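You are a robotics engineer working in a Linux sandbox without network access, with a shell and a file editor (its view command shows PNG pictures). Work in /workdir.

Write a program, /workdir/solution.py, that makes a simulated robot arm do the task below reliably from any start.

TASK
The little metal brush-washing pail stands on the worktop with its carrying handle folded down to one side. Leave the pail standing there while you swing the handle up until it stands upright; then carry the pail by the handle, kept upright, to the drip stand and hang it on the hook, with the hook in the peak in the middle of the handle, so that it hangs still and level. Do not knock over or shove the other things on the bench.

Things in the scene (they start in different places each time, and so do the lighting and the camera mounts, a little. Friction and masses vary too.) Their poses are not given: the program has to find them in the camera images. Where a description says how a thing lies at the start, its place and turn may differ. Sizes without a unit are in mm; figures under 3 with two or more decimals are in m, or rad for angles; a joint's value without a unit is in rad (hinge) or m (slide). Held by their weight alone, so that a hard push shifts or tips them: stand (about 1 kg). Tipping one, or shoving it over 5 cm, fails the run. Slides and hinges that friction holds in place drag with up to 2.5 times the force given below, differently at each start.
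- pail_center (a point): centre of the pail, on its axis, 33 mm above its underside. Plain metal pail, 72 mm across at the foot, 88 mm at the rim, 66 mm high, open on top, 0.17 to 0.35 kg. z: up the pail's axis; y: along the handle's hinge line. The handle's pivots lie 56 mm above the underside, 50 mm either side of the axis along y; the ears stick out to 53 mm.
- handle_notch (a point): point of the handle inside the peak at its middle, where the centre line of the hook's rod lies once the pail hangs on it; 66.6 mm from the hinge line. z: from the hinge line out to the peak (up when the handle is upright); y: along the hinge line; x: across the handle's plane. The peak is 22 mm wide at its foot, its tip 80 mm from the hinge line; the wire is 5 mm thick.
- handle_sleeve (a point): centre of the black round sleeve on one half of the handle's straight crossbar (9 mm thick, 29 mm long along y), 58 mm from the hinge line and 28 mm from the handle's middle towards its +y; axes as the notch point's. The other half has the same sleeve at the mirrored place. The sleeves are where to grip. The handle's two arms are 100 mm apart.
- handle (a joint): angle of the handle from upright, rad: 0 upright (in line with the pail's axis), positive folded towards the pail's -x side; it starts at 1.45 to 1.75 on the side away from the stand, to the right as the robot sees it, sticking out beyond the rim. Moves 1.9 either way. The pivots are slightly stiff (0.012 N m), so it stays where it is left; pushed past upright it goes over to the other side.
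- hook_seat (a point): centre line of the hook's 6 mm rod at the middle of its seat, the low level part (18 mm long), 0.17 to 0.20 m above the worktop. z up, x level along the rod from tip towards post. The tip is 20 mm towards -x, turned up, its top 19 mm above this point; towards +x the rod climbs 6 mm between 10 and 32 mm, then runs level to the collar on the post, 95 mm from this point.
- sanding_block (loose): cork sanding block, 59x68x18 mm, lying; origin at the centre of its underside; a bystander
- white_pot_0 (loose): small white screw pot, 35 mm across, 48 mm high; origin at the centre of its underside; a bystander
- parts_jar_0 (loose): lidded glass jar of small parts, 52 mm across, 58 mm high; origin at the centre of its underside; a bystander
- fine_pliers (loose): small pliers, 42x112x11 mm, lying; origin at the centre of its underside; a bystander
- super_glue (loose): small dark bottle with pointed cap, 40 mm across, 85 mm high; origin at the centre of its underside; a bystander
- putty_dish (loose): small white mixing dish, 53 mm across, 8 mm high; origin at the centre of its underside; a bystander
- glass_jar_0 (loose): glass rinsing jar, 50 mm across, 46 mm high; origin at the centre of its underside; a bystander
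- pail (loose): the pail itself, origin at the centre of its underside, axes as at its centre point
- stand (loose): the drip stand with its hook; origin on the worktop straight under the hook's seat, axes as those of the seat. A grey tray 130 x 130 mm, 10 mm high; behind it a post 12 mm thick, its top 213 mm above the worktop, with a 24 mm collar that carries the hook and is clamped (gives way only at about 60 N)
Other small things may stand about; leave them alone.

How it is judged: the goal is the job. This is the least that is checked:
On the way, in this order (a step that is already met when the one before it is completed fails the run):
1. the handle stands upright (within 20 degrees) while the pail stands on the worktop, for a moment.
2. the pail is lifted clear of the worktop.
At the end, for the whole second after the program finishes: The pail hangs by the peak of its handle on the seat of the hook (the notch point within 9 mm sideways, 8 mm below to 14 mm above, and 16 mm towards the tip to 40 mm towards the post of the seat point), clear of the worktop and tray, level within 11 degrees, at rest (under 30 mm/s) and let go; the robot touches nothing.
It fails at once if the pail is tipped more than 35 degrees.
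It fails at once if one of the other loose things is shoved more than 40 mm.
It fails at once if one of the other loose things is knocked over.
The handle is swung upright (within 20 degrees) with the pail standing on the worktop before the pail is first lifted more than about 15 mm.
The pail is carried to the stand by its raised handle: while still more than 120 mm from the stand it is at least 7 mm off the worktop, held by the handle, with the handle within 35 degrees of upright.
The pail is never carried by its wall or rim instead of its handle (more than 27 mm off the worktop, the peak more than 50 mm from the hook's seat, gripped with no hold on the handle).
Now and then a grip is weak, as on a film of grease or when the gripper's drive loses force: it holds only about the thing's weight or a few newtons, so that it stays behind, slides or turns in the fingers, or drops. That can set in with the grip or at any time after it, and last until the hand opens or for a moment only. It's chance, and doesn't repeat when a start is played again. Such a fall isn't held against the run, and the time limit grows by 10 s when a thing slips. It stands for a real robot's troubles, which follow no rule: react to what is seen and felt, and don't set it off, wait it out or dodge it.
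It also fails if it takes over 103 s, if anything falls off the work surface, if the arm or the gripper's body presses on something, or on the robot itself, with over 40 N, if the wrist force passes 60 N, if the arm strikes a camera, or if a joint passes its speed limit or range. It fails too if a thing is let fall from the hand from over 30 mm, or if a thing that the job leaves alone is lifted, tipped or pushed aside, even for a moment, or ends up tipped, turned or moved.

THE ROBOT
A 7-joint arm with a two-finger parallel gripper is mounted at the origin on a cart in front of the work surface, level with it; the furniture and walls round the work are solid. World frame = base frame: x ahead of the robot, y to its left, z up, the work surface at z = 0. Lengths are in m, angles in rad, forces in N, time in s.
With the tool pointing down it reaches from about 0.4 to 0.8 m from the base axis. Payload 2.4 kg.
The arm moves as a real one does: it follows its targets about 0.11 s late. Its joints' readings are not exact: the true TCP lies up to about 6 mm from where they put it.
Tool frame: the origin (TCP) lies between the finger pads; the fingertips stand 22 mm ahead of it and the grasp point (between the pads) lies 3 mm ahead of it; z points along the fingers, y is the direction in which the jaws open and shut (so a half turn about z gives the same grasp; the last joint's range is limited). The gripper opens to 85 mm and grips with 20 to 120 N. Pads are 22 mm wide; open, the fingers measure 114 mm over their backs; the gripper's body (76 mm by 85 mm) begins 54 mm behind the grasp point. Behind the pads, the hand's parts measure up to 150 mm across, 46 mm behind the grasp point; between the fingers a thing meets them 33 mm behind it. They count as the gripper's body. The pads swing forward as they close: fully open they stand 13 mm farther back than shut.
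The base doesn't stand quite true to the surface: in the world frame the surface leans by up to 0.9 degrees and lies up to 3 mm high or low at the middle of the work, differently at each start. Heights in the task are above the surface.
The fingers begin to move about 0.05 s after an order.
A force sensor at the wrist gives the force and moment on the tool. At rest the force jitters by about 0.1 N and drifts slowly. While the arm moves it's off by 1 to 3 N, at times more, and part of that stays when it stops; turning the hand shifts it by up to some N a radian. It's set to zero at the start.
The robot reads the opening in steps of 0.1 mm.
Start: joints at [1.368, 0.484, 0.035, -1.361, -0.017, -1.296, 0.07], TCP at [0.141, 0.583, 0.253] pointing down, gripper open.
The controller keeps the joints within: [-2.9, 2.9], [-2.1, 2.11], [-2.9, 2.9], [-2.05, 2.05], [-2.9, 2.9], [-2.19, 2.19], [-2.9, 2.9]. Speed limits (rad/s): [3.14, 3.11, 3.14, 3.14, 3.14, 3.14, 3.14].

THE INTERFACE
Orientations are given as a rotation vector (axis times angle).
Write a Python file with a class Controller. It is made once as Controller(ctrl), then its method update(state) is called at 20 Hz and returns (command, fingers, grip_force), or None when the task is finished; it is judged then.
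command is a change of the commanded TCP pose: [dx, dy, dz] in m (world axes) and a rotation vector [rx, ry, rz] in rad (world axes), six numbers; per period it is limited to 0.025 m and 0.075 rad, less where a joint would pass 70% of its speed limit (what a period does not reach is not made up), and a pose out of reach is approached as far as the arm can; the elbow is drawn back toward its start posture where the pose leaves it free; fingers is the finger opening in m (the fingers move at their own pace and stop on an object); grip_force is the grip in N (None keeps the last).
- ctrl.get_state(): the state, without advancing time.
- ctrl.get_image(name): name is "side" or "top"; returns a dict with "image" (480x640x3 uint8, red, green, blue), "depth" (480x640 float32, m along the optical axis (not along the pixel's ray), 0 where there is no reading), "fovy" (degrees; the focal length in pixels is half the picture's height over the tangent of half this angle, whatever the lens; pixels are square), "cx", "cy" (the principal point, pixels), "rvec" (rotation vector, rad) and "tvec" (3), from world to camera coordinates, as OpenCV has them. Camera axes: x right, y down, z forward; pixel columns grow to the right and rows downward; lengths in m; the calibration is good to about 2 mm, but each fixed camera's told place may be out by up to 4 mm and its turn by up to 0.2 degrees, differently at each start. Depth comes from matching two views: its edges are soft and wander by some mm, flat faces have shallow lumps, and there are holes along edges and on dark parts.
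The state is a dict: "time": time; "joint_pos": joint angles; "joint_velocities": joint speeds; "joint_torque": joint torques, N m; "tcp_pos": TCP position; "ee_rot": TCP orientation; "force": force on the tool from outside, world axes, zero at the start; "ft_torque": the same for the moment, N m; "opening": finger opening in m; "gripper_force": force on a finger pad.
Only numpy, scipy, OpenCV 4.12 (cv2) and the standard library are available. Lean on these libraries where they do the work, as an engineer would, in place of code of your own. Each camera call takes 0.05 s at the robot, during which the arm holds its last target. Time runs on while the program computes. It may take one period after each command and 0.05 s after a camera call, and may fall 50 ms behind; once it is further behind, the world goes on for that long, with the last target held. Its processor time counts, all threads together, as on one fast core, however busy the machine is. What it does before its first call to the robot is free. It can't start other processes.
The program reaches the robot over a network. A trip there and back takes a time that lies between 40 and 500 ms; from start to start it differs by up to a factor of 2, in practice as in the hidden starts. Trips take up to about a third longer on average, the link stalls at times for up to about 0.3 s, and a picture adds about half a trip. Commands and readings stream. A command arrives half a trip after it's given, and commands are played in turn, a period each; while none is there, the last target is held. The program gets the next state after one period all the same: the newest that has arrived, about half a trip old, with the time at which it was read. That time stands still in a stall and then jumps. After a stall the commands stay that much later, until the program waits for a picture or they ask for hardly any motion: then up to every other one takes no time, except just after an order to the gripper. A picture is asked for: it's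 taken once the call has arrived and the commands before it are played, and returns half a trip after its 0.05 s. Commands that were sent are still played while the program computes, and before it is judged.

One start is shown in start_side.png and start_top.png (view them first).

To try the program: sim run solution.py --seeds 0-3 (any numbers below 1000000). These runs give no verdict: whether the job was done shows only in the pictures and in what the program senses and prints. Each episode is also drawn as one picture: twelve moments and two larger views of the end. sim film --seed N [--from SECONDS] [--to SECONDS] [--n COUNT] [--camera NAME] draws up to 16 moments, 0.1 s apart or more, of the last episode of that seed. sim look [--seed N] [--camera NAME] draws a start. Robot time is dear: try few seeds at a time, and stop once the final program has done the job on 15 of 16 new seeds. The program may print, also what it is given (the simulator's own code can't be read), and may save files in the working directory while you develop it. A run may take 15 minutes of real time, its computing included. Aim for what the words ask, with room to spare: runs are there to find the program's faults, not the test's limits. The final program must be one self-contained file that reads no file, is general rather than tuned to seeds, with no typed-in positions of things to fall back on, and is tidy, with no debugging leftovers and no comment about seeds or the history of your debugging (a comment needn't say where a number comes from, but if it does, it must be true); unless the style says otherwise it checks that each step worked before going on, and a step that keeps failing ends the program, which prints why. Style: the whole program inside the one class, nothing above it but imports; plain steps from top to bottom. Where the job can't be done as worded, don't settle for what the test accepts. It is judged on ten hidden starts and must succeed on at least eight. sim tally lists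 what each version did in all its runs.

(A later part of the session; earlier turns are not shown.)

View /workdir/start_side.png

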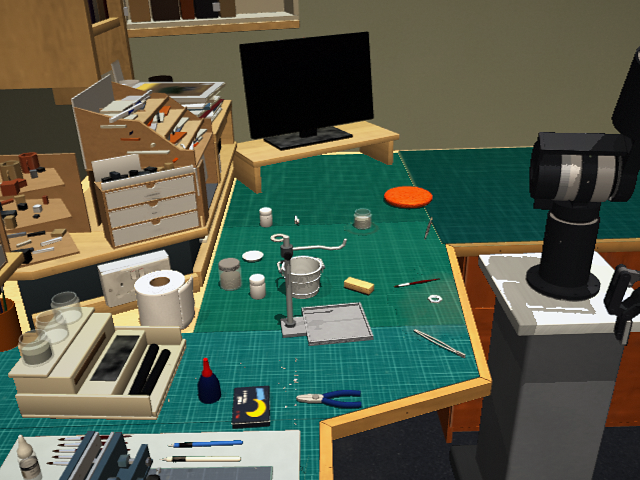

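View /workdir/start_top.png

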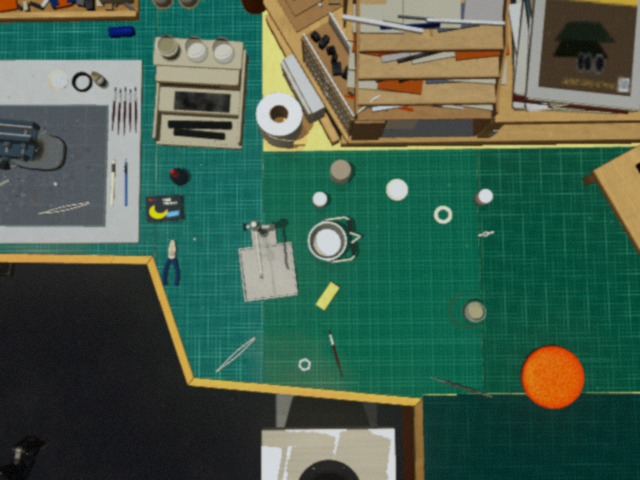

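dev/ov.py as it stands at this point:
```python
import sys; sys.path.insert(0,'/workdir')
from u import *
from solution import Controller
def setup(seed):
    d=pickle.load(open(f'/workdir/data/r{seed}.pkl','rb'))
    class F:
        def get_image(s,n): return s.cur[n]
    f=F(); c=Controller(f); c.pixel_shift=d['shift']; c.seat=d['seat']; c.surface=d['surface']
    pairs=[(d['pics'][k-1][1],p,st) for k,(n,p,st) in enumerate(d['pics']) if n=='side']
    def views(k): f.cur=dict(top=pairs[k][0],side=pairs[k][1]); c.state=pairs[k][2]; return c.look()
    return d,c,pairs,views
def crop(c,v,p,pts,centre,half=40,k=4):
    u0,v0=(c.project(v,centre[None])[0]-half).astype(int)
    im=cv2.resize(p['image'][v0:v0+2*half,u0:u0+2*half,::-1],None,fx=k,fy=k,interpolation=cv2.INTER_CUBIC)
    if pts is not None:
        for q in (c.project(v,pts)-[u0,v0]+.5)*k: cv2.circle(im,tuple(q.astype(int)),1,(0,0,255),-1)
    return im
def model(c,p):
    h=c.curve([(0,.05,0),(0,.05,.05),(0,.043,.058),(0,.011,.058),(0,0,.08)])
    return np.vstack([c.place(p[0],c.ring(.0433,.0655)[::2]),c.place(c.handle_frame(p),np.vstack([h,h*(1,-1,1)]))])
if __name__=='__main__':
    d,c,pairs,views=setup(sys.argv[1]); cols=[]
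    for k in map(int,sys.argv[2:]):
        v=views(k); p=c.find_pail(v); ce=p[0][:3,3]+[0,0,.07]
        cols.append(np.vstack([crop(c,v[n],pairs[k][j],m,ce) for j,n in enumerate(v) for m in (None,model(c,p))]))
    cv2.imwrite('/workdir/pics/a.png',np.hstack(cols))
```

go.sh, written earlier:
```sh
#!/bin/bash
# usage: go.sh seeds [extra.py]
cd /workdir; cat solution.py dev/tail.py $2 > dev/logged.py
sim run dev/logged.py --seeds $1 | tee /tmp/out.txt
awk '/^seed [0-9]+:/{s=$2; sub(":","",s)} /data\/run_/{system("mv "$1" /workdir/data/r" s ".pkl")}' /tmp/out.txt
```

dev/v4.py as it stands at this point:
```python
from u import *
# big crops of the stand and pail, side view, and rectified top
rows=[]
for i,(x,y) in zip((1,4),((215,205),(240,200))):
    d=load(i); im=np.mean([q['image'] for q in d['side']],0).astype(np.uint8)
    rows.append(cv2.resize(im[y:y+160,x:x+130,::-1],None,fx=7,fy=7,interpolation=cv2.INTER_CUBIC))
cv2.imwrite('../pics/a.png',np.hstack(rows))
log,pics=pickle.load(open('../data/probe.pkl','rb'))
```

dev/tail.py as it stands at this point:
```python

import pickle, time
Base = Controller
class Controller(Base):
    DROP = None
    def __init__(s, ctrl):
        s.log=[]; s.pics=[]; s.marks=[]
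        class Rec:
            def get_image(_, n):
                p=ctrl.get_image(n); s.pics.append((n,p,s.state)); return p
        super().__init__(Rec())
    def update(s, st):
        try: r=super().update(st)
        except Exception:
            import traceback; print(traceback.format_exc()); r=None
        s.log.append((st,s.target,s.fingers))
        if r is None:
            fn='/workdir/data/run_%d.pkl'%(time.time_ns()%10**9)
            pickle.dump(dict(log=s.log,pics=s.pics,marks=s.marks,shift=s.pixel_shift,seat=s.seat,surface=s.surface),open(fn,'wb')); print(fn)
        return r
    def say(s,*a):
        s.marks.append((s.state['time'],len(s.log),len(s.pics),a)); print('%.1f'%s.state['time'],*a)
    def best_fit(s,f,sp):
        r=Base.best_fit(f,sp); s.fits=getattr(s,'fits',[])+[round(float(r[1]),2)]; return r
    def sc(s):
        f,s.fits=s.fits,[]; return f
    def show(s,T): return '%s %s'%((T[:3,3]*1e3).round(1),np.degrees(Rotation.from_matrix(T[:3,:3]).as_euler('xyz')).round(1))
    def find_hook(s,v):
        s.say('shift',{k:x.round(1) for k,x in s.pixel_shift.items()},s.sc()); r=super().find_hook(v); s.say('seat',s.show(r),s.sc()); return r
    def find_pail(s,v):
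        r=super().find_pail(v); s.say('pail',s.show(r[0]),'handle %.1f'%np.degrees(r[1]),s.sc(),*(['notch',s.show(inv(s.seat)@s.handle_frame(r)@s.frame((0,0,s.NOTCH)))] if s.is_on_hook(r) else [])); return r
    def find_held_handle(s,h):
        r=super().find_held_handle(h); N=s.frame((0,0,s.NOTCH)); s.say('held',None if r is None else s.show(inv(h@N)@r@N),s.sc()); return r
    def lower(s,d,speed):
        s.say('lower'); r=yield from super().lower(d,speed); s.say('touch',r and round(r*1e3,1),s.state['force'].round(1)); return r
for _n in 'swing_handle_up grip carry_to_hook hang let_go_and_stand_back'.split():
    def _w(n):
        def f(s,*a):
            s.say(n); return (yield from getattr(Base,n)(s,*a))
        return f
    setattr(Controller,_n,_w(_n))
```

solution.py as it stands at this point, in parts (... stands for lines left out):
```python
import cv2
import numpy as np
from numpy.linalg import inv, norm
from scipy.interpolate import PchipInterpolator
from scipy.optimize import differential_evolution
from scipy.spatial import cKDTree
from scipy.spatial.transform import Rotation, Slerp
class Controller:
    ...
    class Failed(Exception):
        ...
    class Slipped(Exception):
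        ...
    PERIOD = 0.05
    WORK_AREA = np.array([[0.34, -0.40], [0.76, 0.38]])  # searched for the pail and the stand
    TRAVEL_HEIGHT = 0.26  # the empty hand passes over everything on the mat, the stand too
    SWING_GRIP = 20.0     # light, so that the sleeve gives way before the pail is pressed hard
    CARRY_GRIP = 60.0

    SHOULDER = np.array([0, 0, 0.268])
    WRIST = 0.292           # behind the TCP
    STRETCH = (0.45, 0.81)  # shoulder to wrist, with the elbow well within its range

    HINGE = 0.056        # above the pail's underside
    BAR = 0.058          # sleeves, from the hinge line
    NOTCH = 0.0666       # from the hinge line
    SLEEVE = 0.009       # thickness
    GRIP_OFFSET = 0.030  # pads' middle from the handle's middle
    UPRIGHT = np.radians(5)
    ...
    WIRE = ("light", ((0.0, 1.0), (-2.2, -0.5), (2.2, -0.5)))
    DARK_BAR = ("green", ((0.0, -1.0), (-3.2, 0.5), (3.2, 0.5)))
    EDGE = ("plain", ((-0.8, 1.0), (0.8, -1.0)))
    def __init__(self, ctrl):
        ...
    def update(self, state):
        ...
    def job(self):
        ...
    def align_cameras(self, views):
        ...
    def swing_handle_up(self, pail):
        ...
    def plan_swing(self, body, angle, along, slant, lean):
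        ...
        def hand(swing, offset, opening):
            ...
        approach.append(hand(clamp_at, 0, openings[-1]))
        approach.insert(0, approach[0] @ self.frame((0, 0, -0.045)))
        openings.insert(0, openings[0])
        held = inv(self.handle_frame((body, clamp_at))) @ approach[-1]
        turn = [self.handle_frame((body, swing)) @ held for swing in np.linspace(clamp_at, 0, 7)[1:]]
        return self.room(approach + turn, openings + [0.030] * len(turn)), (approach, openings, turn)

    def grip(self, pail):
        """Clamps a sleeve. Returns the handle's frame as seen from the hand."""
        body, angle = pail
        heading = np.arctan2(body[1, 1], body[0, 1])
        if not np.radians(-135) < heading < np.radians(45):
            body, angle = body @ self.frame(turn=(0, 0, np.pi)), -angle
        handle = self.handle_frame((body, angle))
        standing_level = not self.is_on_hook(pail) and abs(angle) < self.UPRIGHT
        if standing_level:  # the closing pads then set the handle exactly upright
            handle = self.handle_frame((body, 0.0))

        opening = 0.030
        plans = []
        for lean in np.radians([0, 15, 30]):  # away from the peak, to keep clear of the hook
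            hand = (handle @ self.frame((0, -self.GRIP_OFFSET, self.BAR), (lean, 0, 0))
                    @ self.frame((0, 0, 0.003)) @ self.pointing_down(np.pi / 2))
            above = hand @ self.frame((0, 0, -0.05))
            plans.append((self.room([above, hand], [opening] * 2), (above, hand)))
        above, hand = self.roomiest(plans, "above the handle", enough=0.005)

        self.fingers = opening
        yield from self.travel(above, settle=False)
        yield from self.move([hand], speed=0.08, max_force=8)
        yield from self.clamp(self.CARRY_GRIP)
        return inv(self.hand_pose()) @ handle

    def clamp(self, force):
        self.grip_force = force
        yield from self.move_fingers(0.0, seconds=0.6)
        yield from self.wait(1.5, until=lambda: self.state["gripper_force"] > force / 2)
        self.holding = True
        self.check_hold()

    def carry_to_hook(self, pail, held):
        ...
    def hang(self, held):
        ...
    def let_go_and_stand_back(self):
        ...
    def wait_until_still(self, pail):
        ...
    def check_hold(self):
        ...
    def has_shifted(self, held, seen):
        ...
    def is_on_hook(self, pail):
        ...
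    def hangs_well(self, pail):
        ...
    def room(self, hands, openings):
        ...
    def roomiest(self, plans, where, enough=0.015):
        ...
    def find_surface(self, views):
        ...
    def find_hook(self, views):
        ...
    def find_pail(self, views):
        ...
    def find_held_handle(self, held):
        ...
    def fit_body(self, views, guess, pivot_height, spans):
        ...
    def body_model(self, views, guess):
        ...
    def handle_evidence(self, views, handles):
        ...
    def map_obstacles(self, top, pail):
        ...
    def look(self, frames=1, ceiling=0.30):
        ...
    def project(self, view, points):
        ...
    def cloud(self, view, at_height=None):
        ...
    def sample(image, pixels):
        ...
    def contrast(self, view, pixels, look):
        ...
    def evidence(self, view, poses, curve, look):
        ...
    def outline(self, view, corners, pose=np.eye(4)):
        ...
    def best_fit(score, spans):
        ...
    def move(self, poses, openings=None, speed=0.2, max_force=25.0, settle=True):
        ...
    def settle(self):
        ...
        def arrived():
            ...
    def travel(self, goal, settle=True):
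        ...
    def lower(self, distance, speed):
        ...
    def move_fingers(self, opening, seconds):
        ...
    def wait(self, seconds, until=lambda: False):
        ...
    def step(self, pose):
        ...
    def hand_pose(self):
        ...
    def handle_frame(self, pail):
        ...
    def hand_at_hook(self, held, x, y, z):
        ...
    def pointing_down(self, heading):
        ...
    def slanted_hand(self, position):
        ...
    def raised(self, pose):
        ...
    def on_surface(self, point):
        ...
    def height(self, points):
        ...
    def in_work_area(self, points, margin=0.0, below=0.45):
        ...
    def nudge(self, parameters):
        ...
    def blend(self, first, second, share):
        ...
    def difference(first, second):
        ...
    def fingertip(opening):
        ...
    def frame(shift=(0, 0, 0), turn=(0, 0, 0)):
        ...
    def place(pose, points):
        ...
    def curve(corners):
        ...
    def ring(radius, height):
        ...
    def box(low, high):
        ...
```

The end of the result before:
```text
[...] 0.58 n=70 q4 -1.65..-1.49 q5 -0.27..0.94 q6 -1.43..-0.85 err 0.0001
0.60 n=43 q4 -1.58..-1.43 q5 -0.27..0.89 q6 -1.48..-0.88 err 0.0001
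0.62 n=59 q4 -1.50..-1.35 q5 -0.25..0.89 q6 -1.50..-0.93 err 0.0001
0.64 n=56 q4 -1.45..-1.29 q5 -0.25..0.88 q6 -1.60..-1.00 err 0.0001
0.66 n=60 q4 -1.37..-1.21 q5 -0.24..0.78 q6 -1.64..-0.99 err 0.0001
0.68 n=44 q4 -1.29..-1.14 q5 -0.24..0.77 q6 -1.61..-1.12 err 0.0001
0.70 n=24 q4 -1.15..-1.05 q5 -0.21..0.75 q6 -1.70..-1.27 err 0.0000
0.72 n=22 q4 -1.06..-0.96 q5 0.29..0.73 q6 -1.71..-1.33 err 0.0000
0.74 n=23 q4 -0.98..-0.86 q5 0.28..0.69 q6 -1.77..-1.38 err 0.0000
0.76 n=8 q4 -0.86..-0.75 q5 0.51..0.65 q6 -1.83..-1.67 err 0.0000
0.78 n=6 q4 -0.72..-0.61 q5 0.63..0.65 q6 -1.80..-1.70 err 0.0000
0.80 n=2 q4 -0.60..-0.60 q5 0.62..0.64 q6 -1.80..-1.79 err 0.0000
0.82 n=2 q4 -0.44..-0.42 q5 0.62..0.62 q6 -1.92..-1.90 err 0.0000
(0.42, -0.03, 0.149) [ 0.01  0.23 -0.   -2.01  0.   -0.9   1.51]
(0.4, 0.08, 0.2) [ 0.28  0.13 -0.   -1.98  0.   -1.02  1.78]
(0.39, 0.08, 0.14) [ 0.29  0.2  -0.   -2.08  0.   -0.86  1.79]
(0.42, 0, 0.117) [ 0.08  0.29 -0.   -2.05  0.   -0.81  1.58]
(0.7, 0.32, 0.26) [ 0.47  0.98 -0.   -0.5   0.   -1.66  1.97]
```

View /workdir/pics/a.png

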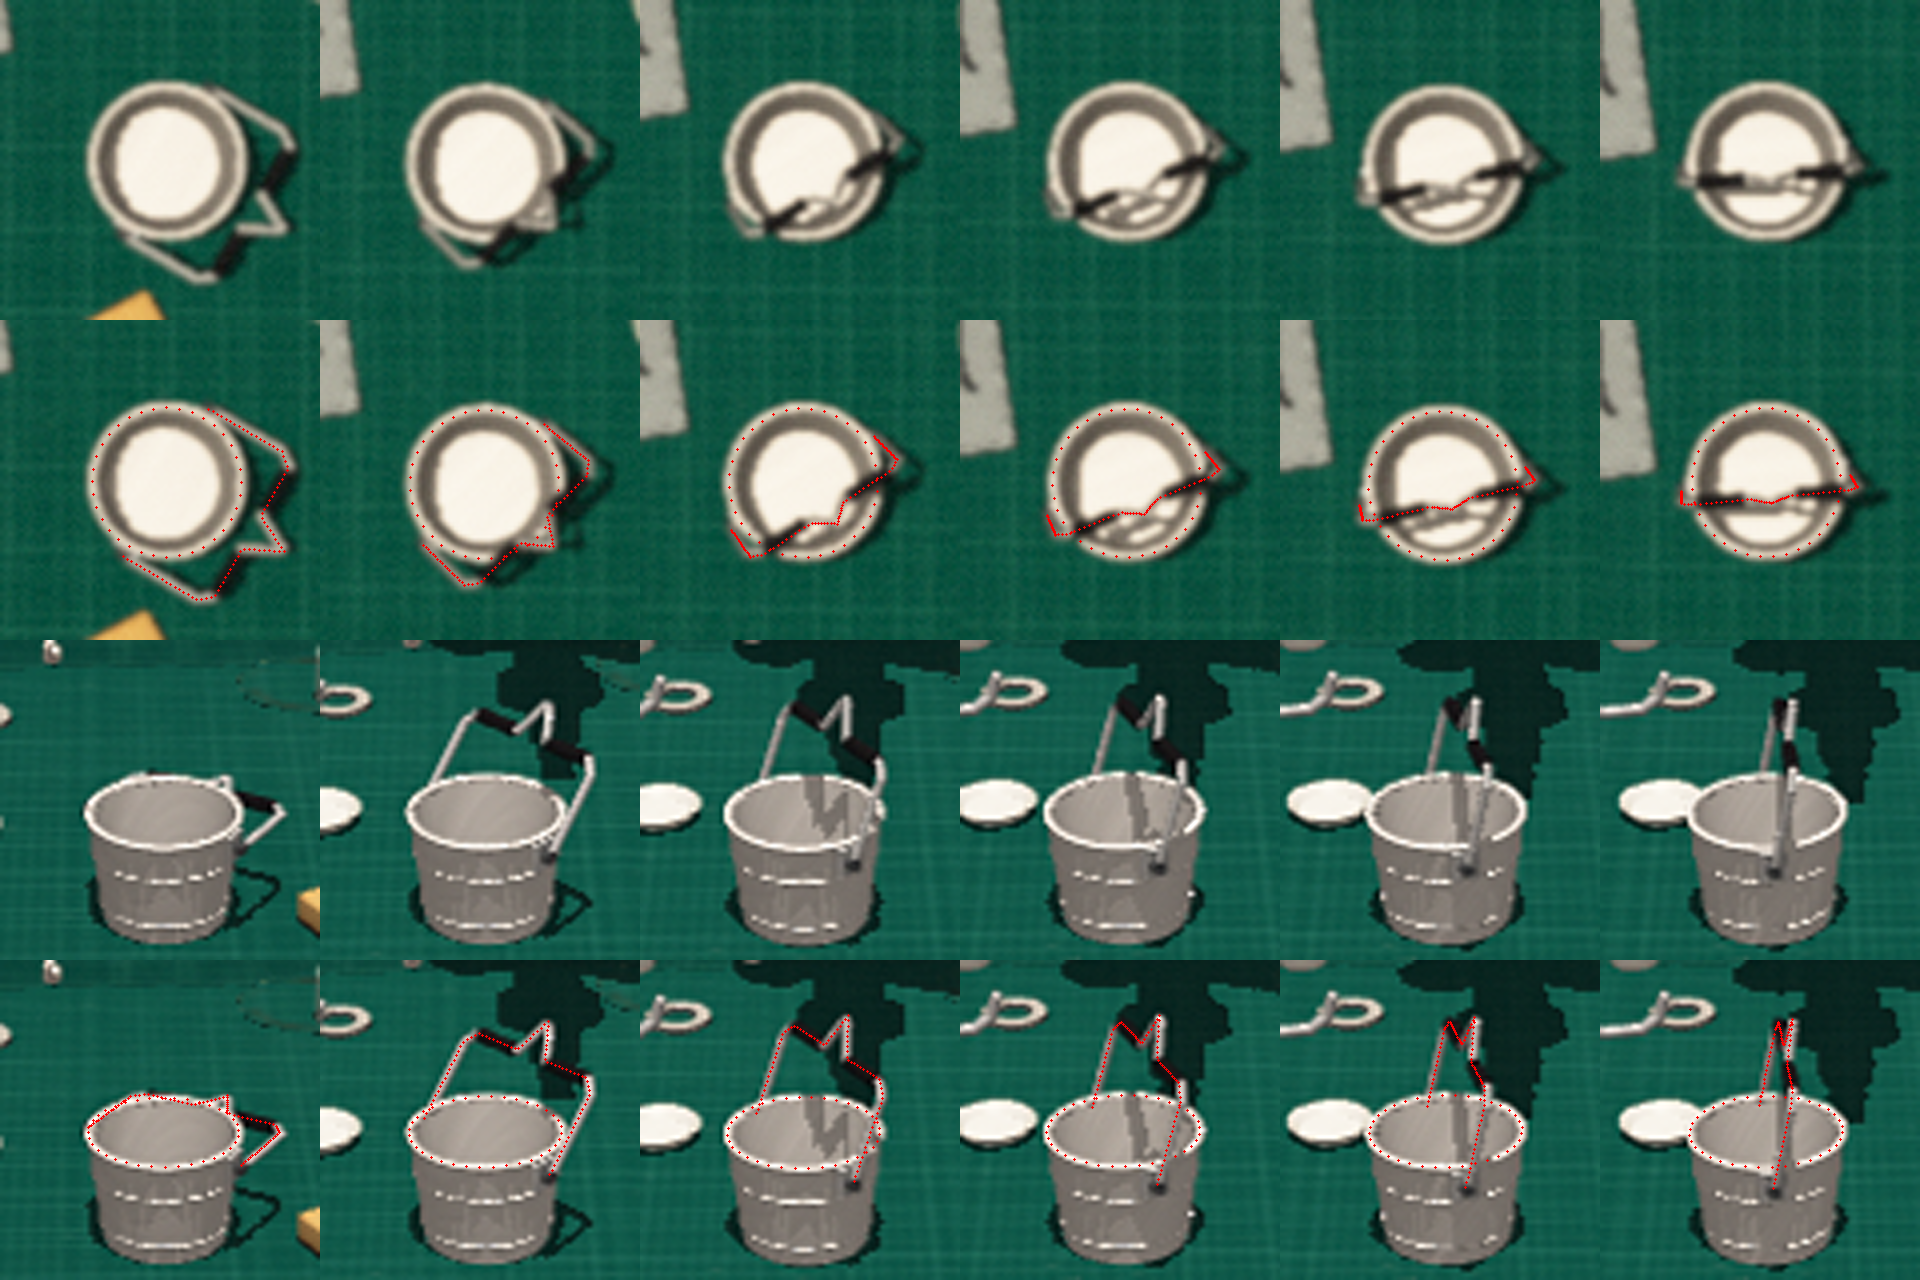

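```bash
cd /workdir; python3 - <<'E'
s=open('solution.py').read()
s=s.replace("STRETCH = (0.45, 0.81)","STRETCH = (0.46, 0.81)")
a=s.index('    def grip(self'); b=s.index('    def clamp(self')
s=s[:a]+'''    def grip(self, pail):
        """Clamps the sleeve on the -y side of the handle. Returns the handle's frame in the hand."""
        handle = self.handle_frame(pail)
        half_turn = self.frame(turn=(0, 0, np.pi))
        heading = np.degrees(np.arctan2(handle[1, 1], handle[0, 1]))
        if not -135 < heading < 45:  # keeps the last joint in range here and at the hook
            handle, heading = handle @ half_turn, (heading + 360) % 360 - 180
        choices = [(handle, np.pi / 2)] + ([(handle @ half_turn, -np.pi / 2)] if heading > -50 else [])

        opening = 0.030
        plans = []
        for lean in np.radians([0, 15, 30]):  # away from the peak, to keep clear of the hook
            for handle, twist in choices:
                hand = (handle @ self.frame((0, -self.GRIP_OFFSET, self.BAR), (lean, 0, 0))
                        @ self.frame((0, 0, 0.003)) @ self.pointing_down(twist))
                above = hand @ self.frame((0, 0, -0.05))
                plans.append((self.room([above, hand], [opening] * 2), (handle, above, hand)))
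        handle, above, hand = self.roomiest(plans, "above the handle", enough=0.008)

        self.fingers = opening
        yield from self.travel(above, settle=False)
        yield from self.move([hand], speed=0.08, max_force=8)
        yield from self.clamp(self.CARRY_GRIP)
        return inv(self.hand_pose()) @ handle

'''+s[b:]
open('solution.py','w').write(s)
E
dev/go.sh 0
```

```text
seed 0: stopped at 103.01 s: out of time (103.01 s, 1.01 s of it while the program computed)
  peaks (forces smoothed over 0.04 s; joint_speed as a share of its limit): {'wrist_N': 15.61, 'joint_speed': 0.58}
  printed:
    9.3 shift {'top': array([-2.2,  0.1]), 'side': array([1.4, 2.9])} [1.22, 1.46]
    9.3 seat [664.9 141.6 200.2] [ 0.5 -0.1  9.2] [1.29, 1.39]
    9.3 pail [542.5 -22.6   2.4] [ 0.3 -0.4 60.1] handle 91.9 [2.09, 1.85]
    9.3 swing_handle_up
    18.2 let_go_and_stand_back
    22.4 pail [555.   -1.7   2. ] [ 0.3 -0.5 62. ] handle 31.7 [1.97, 1.94]
    22.4 swing_handle_up
    28.4 let_go_and_stand_back
    32.5 pail [5.567e+02 2.000e-01 2.100e+00] [ 0.3 -0.5 62.5] handle 8.0 [2.03, 1.53]
    32.5 swing_handle_up
    37.8 let_go_and_stand_back
    41.9 pail [5.577e+02 5.000e-01 2.000e+00] [ 0.3 -0.5 63.3] handle 6.2 [2.01, 1.52]
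    41.9 swing_handle_up
    47.1 let_go_and_stand_back
    51.0 pail [5.583e+02 3.000e-01 1.900e+00] [ 0.3 -0.5 64.5] handle 5.8 [2.02, 1.52]
    51.0 swing_handle_up
    56.2 let_go_and_stand_back
    60.0 pail [5.59e+02 1.00e-01 1.90e+00] [ 0.3 -0.5 65.2] handle 6.1 [2.02, 1.56]
    60.0 swing_handle_up
    64.8 let_go_and_stand_back
    68.8 pail [559.4   0.    2. ] [ 0.2 -0.5 66.2] handle 5.6 [2.03, 1.51]
    68.8 swing_handle_up
    74.0 let_go_and_stand_back
    78.0 pail [ 5.599e+02 -5.000e-01  2.000e+00] [ 0.2 -0.5 67.4] handle -0.4 [2.02, 1.57]
    78.0 grip
    82.7 carry_to_hook
    88.5 held [ 1.8  4.8 -1.9] [-0.2  2.  -0. ] [1.3]
    92.4 hang
    93.9 lower
    98.5 touch 18.3 [-0.5  1.7  2.4]
    98.5 let_go_and_stand_back
seed 0 drawn, picture: /workdir/pics/film_9_0.png
1 run
```

```bash
cd /workdir; cat > dev/zoom.py <<'E'
import cv2,sys,numpy as np
im=cv2.imread(sys.argv[1]); print(im.shape)
E
sim film --seed 0 --from 14.4 --to 20 --n 16 --camera top; python3 dev/zoom.py pics/part_0_0.png; ls -t pics | head -3
```

View /workdir/pics/film_9_0.png

```text
picture: /workdir/pics/part_1_0.png
(900, 1200, 3)
part_1_0.png
film_9_0.png
a.png
```

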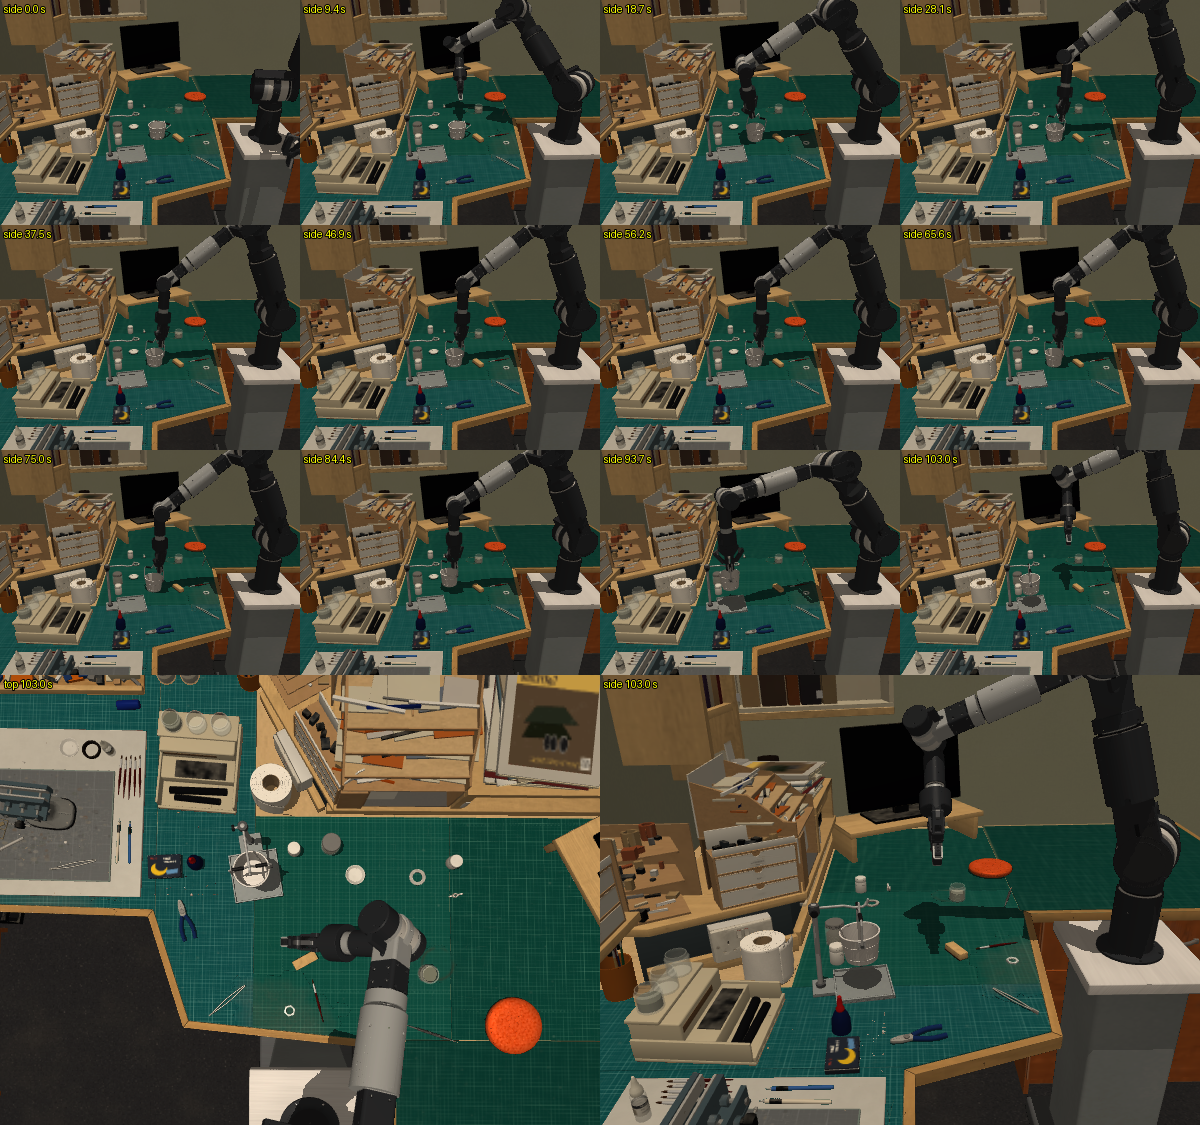

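```bash
cd /workdir; sim film --seed 0 --from 14.6 --to 19.6 --n 16; sim film --seed 0 --from 15.8 --to 18.6 --n 4; python3 - <<'E'
import cv2,numpy as np
im=cv2.imread('pics/part_2_0.png'); print(im.shape, cv2.imread('pics/part_3_0.png').shape)
t=[cv2.resize(im[r*225+95:r*225+150,c*300+130:c*300+190],None,fx=6,fy=6,interpolation=cv2.INTER_CUBIC) for r in range(4) for c in range(4)]
cv2.imwrite('pics/a.png',np.vstack([np.hstack(t[4*r:4*r+4]) for r in range(4)]))
E
```

View /workdir/pics/a.png

```text
picture: /workdir/pics/part_2_0.png
picture: /workdir/pics/part_3_0.png
(900, 1200, 3) (900, 1200, 3)
```

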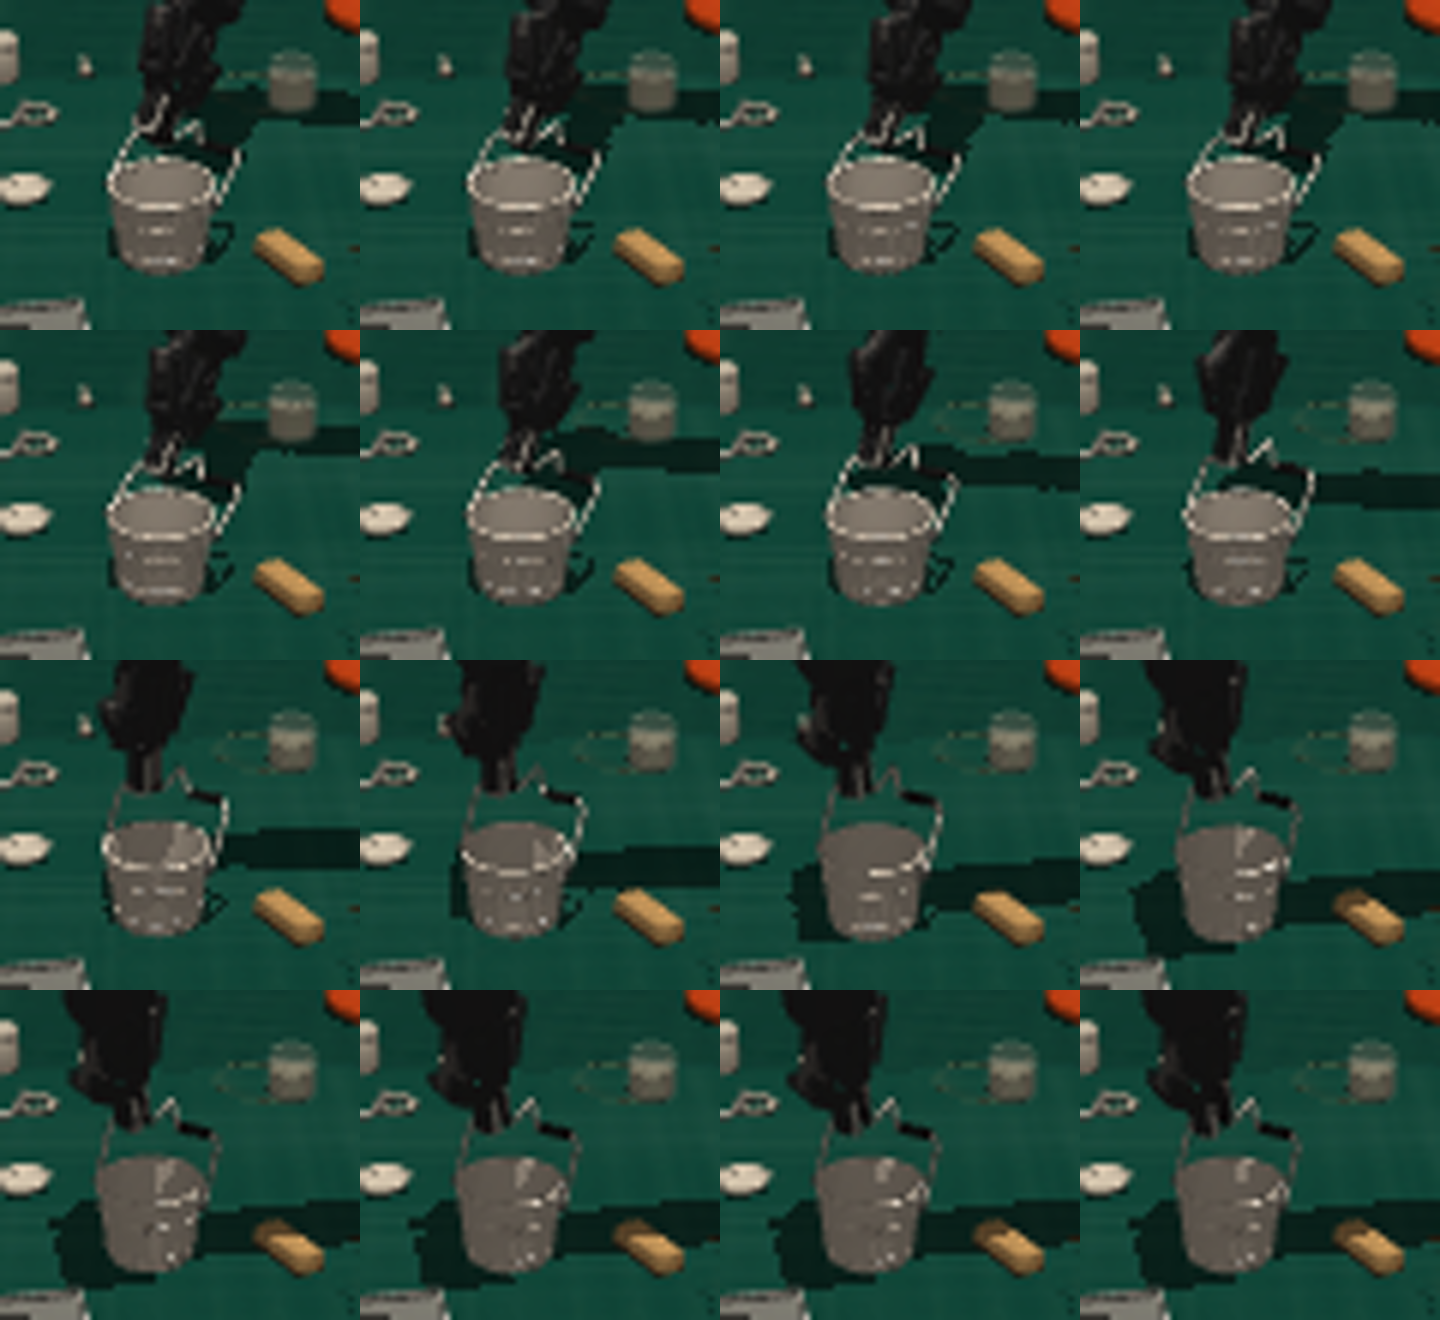

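```bash
cd /workdir; sed -i "s/        if r is None:\$/        if r is None or (st['time']>101 and not getattr(s,'saved',0)):\n            s.saved=1/" dev/tail.py; cat > dev/study.py <<'E'

L=Controller
class Controller(L):
    def job(s):
        s.target=s.hand_pose(); s.fingers=0.0
        P=lambda p,sl,tw:s.frame(p,(np.radians(sl),0,0))@s.pointing_down(np.radians(tw))
        c=(.53,-.17,.2)
        yield from s.move([P((.42,.28,.36),0,30),P((.53,-.17,.28),-20,0),P(c,-42,0)],speed=.4)
        for pose in (None,P(c,0,0),P(c,45,0),P((.53,-.17,.12),45,0),P((.55,.0,.27),45,0)):
            if pose is not None: yield from s.move([pose],speed=.25)
            yield from s.wait(.2)
            tips = s.place(s.hand_pose(), s.box((-0.0115, -0.007, 0.0), (0.0115, 0.007, 0.0225))); o=[]
            for name, view in s.look(frames=1, ceiling=np.inf).items():
                outline = s.project(view, s.outline(view, tips))
                shift, score = s.best_fit(lambda shifts: s.contrast(view, outline + shifts[:, None], s.EDGE).mean(-1), [7, 7])
                o+=[name,shift.round(1),round(score,2)]
            s.say(s.show(s.hand_pose()),*o)
E
sed -i 's/,P((.53,-.17,.12),45,0)//' dev/study.py; dev/go.sh 0-2 dev/study.py; cd dev; cat > v5.py <<'E'
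from ov import *
rows=[]
for seed in (0,1):
    d,c,pairs,views=setup(seed)
    for j,n in enumerate(('top','side')):
        r=[]
        for k in range(4):
            v=views(k); T=c.hand_pose(); tips=c.place(T,c.box((-0.0115,-0.007,0),(0.0115,.007,.0225)))
            r.append(crop(c,v[n],pairs[k][j],c.outline(v[n],tips),T[:3,3],22,10))
        rows.append(np.hstack(r))
cv2.imwrite('../pics/a.png',np.vstack(rows))
E
python3 v5.py
```

View /workdir/pics/a.png

```text
seed 0: ran (18.96 s, 0.05 s of it while the program computed)
  peaks (forces smoothed over 0.04 s; joint_speed as a share of its limit): {'wrist_N': 1.42, 'joint_speed': 0.32}
  printed:
    8.6 [ 530. -170.  200.] [138.   0.  -0.] top [2.7 0.3] 0.81 side [3. 7.] 0.91
    10.7 [ 530.2 -168.7  200. ] [-1.799e+02 -0.000e+00  1.000e-01] top [-3.2 -3.6] 0.0 side [1.7 3.5] 1.49
    15.1 [ 530. -170.  200.] [-135.    0.    0.] top [-2.1  0.1] 1.22 side [1.4 2.8] 1.42
    17.2 [549.9   0.  269.9] [-1.35e+02  0.00e+00 -1.00e-01] top [-3.5  6.6] 0.41 side [1.5 3.2] 1.41
    Done: the pail hangs on the hook.
    /workdir/data/run_969824484.pkl
seed 1: ran (19.36 s)
  peaks (forces smoothed over 0.04 s; joint_speed as a share of its limit): {'wrist_N': 0.88, 'joint_speed': 0.32}
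  printed:
    8.6 [ 530. -170.  200.] [138.   0.   0.] top [-2.6  3. ] 1.06 side [4.3 5.1] 1.09
    10.8 [ 530.2 -168.8  200. ] [-1.799e+02 -0.000e+00  1.000e-01] top [-3.2 -3.6] 0.0 side [1.8 0.5] 1.51
    15.3 [ 530. -170.  200.] [-135.    0.   -0.] top [-4.   2.5] 1.04 side [ 1.1 -0. ] 1.52
    17.4 [5.5e+02 1.0e-01 2.7e+02] [-135.    0.   -0.] top [-2.9  2.7] 1.2 side [1.9 0.1] 1.48
    Done: the pail hangs on the hook.
    /workdir/data/run_813975595.pkl
seed 2: ran (20.19 s)
  peaks (forces smoothed over 0.04 s; joint_speed as a share of its limit): {'wrist_N': 1.81, 'joint_speed': 0.32}
  printed:
    8.7 [ 530. -170.  200.] [138.  -0.  -0.] top [-0.9 -1.6] 0.65 side [0.6 5.8] 0.7
    11.1 [ 530.3 -168.7  200. ] [-1.799e+02 -0.000e+00  1.000e-01] top [6.4 5.8] 0.02 side [-0.7  4.1] 1.38
    15.6 [ 530. -170.  200.] [-135.    0.    0.] top [-2.1 -0.6] 0.88 side [-1.5  3.4] 1.23
    18.2 [549.8  -0.  269.8] [-135.    0.   -0.] top [ 2.3 -0.5] 0.69 side [-1.   3.9] 1.44
    Done: the pail hangs on the hook.
    /workdir/data/run_256089353.pkl
seed 0 drawn, picture: /workdir/pics/film_12_0.png
seed 1 drawn, picture: /workdir/pics/film_12_1.png
seed 2 drawn, picture: /workdir/pics/film_12_2.png
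3 run
```

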